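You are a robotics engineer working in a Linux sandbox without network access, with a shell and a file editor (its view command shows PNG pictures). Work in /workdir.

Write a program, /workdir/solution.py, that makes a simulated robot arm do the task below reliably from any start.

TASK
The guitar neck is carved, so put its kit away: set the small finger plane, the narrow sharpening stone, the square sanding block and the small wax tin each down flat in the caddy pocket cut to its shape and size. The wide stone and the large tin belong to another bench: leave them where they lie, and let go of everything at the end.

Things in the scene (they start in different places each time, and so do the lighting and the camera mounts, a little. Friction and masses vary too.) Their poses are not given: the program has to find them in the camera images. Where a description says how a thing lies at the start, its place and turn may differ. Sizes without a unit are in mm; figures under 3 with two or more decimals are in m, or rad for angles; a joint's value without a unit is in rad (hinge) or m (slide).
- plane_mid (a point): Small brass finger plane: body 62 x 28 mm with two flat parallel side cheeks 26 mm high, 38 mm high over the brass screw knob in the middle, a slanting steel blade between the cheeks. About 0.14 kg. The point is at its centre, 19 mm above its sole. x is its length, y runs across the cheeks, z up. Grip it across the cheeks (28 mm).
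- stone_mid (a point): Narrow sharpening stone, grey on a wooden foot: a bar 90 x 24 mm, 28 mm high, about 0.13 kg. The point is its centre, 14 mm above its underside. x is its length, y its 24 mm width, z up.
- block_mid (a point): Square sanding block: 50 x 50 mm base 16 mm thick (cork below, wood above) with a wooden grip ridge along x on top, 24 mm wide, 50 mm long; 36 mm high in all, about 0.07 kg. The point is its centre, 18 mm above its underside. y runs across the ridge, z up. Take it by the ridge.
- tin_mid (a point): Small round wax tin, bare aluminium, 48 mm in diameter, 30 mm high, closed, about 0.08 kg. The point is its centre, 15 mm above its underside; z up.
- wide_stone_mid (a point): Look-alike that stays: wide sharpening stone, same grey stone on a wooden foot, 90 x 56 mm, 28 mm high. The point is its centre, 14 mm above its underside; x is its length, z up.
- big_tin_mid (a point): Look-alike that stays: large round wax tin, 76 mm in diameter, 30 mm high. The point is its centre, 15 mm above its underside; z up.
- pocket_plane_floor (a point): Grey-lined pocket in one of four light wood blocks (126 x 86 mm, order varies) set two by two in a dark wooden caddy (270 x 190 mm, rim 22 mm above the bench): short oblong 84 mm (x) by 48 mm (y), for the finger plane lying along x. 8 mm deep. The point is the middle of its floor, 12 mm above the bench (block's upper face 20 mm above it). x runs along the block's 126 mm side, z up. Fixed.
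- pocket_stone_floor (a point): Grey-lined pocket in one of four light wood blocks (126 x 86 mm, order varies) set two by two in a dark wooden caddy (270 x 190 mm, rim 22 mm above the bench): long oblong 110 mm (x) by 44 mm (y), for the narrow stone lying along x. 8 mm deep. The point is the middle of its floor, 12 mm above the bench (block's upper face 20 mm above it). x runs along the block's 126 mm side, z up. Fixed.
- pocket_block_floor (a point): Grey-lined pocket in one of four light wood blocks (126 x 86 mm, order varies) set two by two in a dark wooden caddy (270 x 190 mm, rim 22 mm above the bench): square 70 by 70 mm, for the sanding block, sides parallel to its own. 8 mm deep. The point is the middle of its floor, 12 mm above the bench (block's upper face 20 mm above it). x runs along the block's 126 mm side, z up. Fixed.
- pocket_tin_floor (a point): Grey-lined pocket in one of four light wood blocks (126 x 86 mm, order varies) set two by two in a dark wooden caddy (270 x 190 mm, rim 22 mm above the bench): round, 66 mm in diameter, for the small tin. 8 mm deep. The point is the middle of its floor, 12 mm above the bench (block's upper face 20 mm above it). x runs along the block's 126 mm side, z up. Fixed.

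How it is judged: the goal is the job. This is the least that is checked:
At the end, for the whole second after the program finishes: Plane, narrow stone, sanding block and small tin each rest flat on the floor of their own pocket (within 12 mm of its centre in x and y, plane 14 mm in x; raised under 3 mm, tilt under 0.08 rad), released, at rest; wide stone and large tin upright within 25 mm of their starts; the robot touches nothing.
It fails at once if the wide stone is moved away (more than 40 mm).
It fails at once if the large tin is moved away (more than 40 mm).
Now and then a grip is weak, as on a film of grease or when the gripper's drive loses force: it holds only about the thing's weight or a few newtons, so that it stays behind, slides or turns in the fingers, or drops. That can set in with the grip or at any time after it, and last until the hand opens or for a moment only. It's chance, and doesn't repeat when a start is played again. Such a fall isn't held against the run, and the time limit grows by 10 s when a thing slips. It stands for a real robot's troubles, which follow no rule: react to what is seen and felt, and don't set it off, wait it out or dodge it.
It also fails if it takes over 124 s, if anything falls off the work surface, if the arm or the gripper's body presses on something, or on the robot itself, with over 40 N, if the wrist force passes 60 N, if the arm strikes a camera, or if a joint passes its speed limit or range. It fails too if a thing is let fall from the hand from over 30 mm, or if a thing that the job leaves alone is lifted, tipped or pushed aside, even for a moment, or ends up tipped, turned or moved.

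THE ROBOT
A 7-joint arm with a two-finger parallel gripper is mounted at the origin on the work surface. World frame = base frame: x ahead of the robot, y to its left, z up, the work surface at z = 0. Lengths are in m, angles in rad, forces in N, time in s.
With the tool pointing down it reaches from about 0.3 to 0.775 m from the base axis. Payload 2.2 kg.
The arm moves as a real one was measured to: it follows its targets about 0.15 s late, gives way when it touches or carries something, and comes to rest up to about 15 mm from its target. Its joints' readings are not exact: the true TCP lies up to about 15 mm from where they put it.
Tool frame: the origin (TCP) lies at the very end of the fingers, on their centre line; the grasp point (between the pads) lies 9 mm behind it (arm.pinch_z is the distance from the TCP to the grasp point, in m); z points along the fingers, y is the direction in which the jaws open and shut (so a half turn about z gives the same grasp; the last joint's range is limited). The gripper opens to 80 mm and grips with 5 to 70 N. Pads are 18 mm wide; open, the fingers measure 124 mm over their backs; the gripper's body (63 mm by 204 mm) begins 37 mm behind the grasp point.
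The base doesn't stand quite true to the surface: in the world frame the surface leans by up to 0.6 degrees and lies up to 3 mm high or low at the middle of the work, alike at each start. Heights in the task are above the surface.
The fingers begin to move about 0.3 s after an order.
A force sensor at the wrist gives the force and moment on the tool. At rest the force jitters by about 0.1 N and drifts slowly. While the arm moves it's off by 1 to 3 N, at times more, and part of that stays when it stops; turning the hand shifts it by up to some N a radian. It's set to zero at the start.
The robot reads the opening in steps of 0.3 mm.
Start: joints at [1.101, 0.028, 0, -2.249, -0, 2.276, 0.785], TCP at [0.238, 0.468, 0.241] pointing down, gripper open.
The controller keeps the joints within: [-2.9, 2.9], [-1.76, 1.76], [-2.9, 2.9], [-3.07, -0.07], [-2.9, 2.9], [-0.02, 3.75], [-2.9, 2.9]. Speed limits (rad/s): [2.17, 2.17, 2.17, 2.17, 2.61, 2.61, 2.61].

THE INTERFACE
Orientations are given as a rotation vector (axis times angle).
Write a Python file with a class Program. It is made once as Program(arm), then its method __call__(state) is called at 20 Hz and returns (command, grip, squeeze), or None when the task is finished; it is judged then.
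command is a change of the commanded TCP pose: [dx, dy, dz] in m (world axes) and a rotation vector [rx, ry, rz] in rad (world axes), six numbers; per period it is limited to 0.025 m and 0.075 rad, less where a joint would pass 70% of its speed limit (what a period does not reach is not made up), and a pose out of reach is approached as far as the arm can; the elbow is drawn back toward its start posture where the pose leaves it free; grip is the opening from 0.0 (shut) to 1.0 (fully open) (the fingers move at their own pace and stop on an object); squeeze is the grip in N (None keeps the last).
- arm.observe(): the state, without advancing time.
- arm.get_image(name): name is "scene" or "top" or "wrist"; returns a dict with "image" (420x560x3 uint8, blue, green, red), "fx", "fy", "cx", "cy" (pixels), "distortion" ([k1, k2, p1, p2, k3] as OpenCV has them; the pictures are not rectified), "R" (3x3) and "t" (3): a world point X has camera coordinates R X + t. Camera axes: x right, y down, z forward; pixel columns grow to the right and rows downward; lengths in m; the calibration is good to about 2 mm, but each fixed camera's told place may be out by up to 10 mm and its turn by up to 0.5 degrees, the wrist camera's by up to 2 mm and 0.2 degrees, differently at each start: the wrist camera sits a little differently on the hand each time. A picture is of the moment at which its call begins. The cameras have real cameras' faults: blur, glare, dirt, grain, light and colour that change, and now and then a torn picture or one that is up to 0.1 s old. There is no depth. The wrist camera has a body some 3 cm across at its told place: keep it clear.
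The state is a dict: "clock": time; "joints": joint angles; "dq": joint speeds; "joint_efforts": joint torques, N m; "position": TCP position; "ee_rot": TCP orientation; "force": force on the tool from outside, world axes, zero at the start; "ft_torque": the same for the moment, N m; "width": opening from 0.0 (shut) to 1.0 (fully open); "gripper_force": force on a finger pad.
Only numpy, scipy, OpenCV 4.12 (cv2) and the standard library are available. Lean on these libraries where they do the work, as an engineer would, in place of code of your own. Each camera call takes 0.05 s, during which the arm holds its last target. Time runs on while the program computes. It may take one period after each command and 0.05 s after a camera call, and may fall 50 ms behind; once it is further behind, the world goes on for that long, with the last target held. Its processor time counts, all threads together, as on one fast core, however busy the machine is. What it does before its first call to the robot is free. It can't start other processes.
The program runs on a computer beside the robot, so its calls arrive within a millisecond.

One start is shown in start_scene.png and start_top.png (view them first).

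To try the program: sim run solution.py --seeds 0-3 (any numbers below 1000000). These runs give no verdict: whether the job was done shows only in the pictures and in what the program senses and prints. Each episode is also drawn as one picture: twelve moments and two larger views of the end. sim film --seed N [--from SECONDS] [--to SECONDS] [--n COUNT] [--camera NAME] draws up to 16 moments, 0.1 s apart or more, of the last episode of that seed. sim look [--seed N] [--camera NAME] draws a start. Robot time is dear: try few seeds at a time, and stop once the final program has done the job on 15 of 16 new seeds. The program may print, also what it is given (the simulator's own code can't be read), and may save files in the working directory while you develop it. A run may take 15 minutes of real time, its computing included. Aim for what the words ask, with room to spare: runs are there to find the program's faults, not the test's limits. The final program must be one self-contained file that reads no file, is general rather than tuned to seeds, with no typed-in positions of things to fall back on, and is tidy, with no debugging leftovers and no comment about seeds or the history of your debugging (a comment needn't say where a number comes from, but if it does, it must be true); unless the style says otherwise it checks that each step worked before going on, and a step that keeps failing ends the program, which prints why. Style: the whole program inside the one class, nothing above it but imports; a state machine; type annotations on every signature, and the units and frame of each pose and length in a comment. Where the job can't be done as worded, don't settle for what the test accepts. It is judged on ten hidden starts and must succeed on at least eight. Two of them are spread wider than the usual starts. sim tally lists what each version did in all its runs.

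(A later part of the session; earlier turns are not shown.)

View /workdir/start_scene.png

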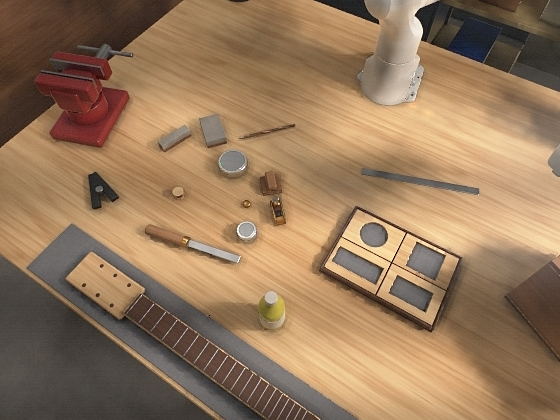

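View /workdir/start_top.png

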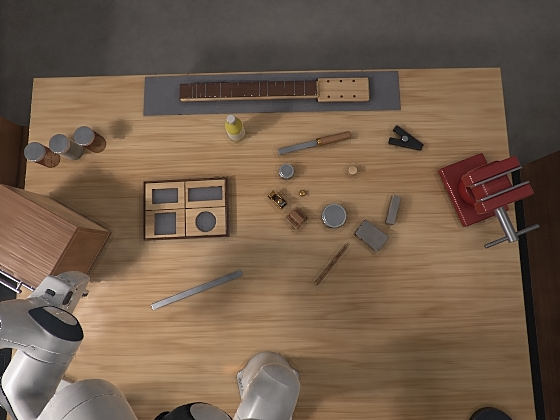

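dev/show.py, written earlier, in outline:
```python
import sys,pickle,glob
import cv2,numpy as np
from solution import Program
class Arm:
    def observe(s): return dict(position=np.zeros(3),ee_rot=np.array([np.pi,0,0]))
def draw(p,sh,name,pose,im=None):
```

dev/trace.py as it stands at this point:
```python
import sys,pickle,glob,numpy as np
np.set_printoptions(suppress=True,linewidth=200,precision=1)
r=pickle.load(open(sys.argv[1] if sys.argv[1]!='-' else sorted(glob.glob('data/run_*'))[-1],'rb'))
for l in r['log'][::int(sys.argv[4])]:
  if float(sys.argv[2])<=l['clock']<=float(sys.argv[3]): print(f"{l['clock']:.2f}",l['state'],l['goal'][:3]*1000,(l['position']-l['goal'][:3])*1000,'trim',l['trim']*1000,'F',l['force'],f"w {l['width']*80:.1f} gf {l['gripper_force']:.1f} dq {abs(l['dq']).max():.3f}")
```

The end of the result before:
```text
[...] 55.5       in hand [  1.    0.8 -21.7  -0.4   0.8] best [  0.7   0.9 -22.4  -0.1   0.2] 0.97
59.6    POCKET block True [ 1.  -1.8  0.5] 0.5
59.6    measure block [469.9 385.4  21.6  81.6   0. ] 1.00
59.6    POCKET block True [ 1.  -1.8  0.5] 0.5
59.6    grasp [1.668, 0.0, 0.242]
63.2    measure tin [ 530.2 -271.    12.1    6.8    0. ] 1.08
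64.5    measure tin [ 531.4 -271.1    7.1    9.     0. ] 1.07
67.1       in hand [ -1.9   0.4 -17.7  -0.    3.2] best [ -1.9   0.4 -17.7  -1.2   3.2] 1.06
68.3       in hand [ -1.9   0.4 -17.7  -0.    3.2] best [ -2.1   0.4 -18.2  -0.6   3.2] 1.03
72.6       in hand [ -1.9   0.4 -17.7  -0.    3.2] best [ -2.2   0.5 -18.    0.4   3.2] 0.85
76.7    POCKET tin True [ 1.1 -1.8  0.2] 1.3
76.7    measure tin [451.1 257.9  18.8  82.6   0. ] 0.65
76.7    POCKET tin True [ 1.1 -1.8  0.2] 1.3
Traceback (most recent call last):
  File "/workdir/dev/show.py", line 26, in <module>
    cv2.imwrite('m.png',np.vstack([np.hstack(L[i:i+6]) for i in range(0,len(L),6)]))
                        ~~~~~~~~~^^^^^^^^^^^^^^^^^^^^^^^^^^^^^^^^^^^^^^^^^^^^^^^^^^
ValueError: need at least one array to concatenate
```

```bash
cd /workdir; cat > dev/t5.py <<'E'
import sys; sys.path.insert(0,'dev')
from show import *
r,p=load('data/run_1799221987872656914.pkl'); sh=r['shots'][1:6]; vs=[p.prepare(s,s['st']) for s in sh]
t=p.mosaic(vs,.018); g=cv2.resize(cv2.cvtColor((p.cue(t,'grey')*255).astype(np.uint8),8),(560,420))
cv2.imwrite('m.png',np.vstack([np.hstack([s['image'] for s in sh[:3]]),np.hstack([s['image'] for s in sh[3:]]+[g])]))
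E
python3 dev/t5.py;  python3 dev/trace.py data/run_1799222046709049501.pkl 15 17.5 2 | cut -c1-170
```

View /workdir/m.png

View /workdir/data/run_1799222138712293025.png

```bash
cd /workdir; sim film --seed 6 --from 44 --to 53 --n 12 --camera scene
```

```text
15.09 grasp [ 645.8 -258.8   20.3] [ 1.5 -0.3  1.2] trim [  2.3  -1.3   0.1 -12.6   5.2 -20.3] F [-0.1  0.   0.1] w 31.2 gf 0.0 dq 0.008
15.19 grasp [ 645.8 -258.8   20.3] [ 1.5 -0.3  1.2] trim [  2.3  -1.3   0.1 -12.6   5.2 -20.3] F [-0.3  0.1  0.1] w 23.5 gf 30.0 dq 0.008
15.29 grasp [ 645.8 -258.8   20.3] [ 1.5 -0.3  1.1] trim [  2.3  -1.3   0.1 -12.6   5.2 -20.3] F [-0.2  0.1  0.3] w 23.5 gf 30.0 dq 0.009
15.44 lift [ 645.8 -258.8   21.6] [ 1.6 -0.3 -0.1] trim [  2.2  -1.3   0.1 -12.6   5.2 -20.3] F [-0.2  0.1  0.4] w 23.9 gf 11.1 dq 0.007
15.54 lift [ 645.8 -258.8   25.3] [ 1.6 -0.3 -3.7] trim [  2.   -1.3  -0.  -12.6   5.2 -20.3] F [-0.4  0.1  0.1] w 23.9 gf 10.8 dq 0.005
15.64 lift [ 645.8 -258.8   30.7] [ 1.7 -0.4 -9. ] trim [  1.8  -1.3  -0.  -12.6   5.2 -20.3] F [-0.3 -0.  -1.1] w 23.9 gf 10.8 dq 0.007
15.74 lift [ 645.8 -258.8   36.9] [  2.4  -0.5 -14.6] trim [  1.6  -1.3   0.2 -12.6   5.2 -20.3] F [-0.2  0.3 -1.4] w 23.9 gf 10.8 dq 0.018
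15.84 lift [ 645.8 -258.8   42.8] [  3.2  -0.8 -18.5] trim [  1.1  -1.3   1.2 -12.6   5.6 -20.3] F [-0.3 -0.2 -1.6] w 23.9 gf 10.8 dq 0.051
15.94 lift [ 645.8 -258.8   47.5] [  4.   -1.2 -18.3] trim [  0.5  -1.3   2.6 -12.6   6.3 -20.3] F [ 0.3 -0.2 -1.4] w 23.9 gf 10.8 dq 0.104
16.04 lift [ 645.8 -258.8   50. ] [  4.9  -1.7 -13.5] trim [ -0.3  -1.1   3.8 -12.6   7.  -20.3] F [-0.1 -0.2 -1.5] w 23.5 gf 10.8 dq 0.139
16.14 lift [ 645.8 -258.8   50.3] [ 5.5 -2.2 -6. ] trim [ -0.7  -1.    4.2 -12.6   7.3 -20.3] F [-0.5 -0.2  0.1] w 11.8 gf 0.0 dq 0.130
16.24 lift [ 645.8 -258.8   50.3] [ 5.4 -2.4 -0.4] trim [ -0.7  -1.    4.2 -12.6   7.3 -20.3] F [0.1 0.4 0.5] w 1.6 gf 0.0 dq 0.083
16.34 lift [ 645.8 -258.8   50.3] [ 4.3 -2.   1. ] trim [ -0.7  -1.    4.2 -12.6   7.3 -20.3] F [-0.2 -0.   0.5] w 0.3 gf 0.0 dq 0.041
16.44 lift [ 645.8 -258.8   50.3] [ 3.1 -1.5 -0.1] trim [ -0.7  -1.    4.2 -12.6   7.3 -20.3] F [-0.2  0.  -0.1] w 0.3 gf 0.0 dq 0.026
16.54 lift [ 645.8 -258.8   50.3] [ 2.5 -1.2 -0.8] trim [ -0.7  -1.    4.2 -12.6   7.3 -20.3] F [-0.3 -0.  -0.1] w 6.7 gf 0.0 dq 0.005
16.64 lift [ 645.8 -258.8   50.3] [ 2.5 -1.2 -0.8] trim [ -0.7  -1.    4.2 -12.6   7.3 -20.3] F [-0.  0. -0.] w 16.2 gf 0.0 dq 0.004
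16.74 lift [ 645.8 -258.8   50.3] [ 2.5 -1.2 -0.8] trim [ -0.7  -1.    4.2 -12.6   7.3 -20.3] F [-0.1  0.1  0. ] w 26.1 gf 0.0 dq 0.005
16.84 lift [ 645.8 -258.8   50.3] [ 2.4 -1.2 -0.8] trim [ -0.7  -1.    4.2 -12.6   7.3 -20.3] F [-0.1 -0.  -0.1] w 35.9 gf 0.0 dq 0.004
16.94 lift [ 645.8 -258.8   50.3] [ 2.4 -1.2 -0.8] trim [ -0.7  -1.    4.2 -12.6   7.3 -20.3] F [-0.1 -0.   0.2] w 40.7 gf 0.0 dq 0.004
17.04 lift [ 645.8 -258.8   50.3] [ 2.4 -1.2 -0.8] trim [ -0.7  -1.    4.2 -12.6   7.3 -20.3] F [-0.2 -0.1 -0. ] w 41.3 gf 0.0 dq 0.004
17.14 approach [ 645.8 -258.8   51.1] [ 2.4 -1.2 -1.6] trim [ -0.9  -1.    4.2 -12.6   7.3 -20.3] F [-0.1 -0.   0. ] w 41.7 gf 0.0 dq 0.004
17.24 approach [ 645.8 -258.8   57.3] [ 2.4 -1.2 -7.7] trim [ -1.2  -0.9   4.2 -12.6   7.3 -20.3] F [-0.1  0.  -0. ] w 41.7 gf 0.0 dq 0.004
17.34 approach [ 645.8 -258.8   68.8] [  2.6  -1.3 -18.8] trim [ -1.4  -0.9   4.2 -12.6   7.3 -20.3] F [-0.4 -0.2 -1.1] w 41.7 gf 0.0 dq 0.023
17.44 approach [ 645.8 -258.8   84.4] [  3.8  -1.9 -30.2] trim [ -1.4  -0.9   4.2 -12.6   7.3 -20.3] F [-0.3 -0.1 -1. ] w 41.7 gf 0.0 dq 0.111
```

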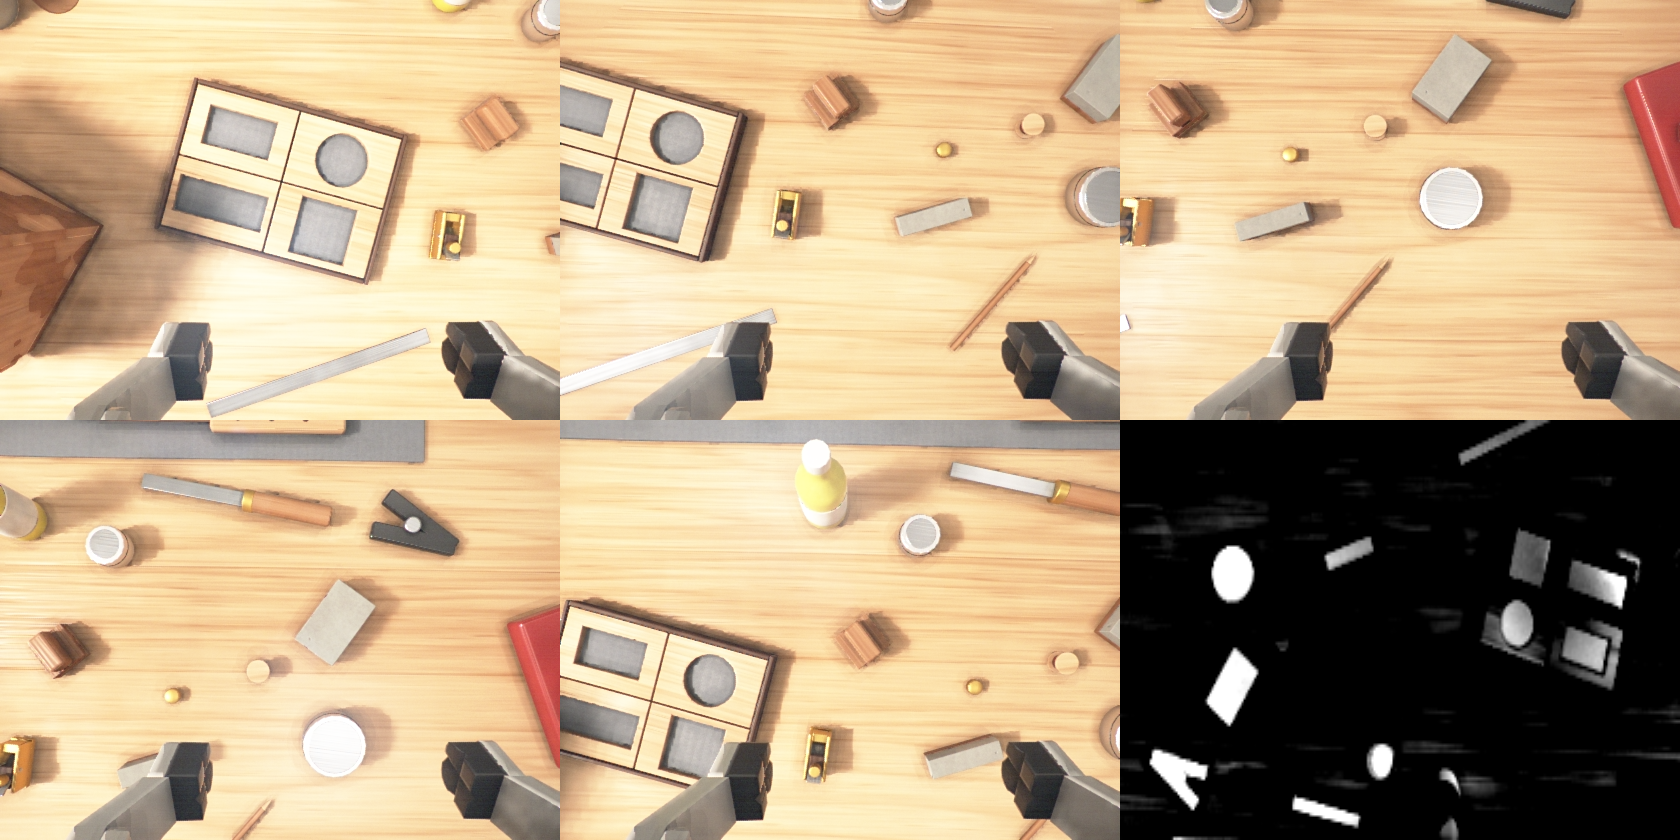

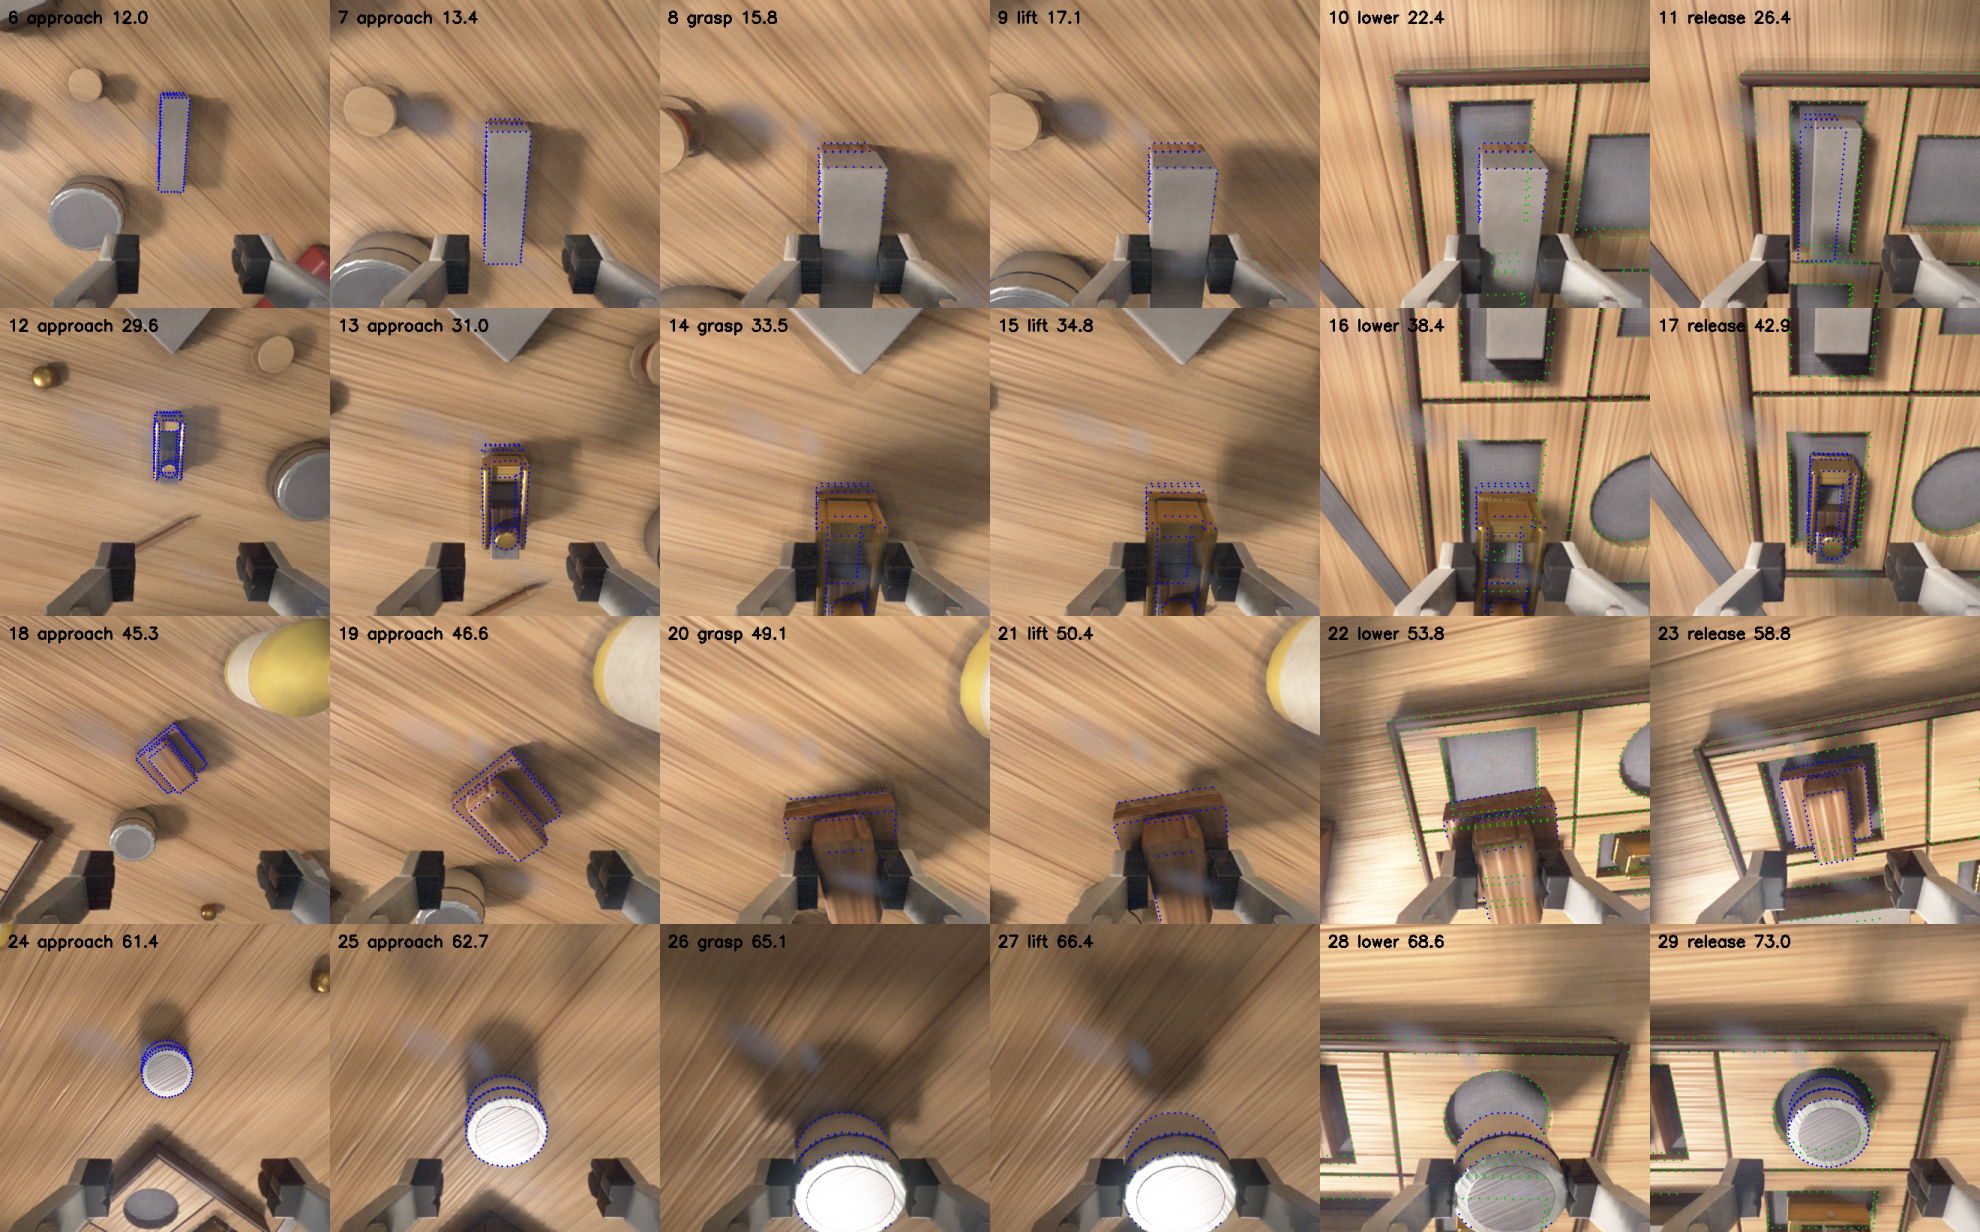

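```text
picture: /workdir/pics/part_0_6.png
```

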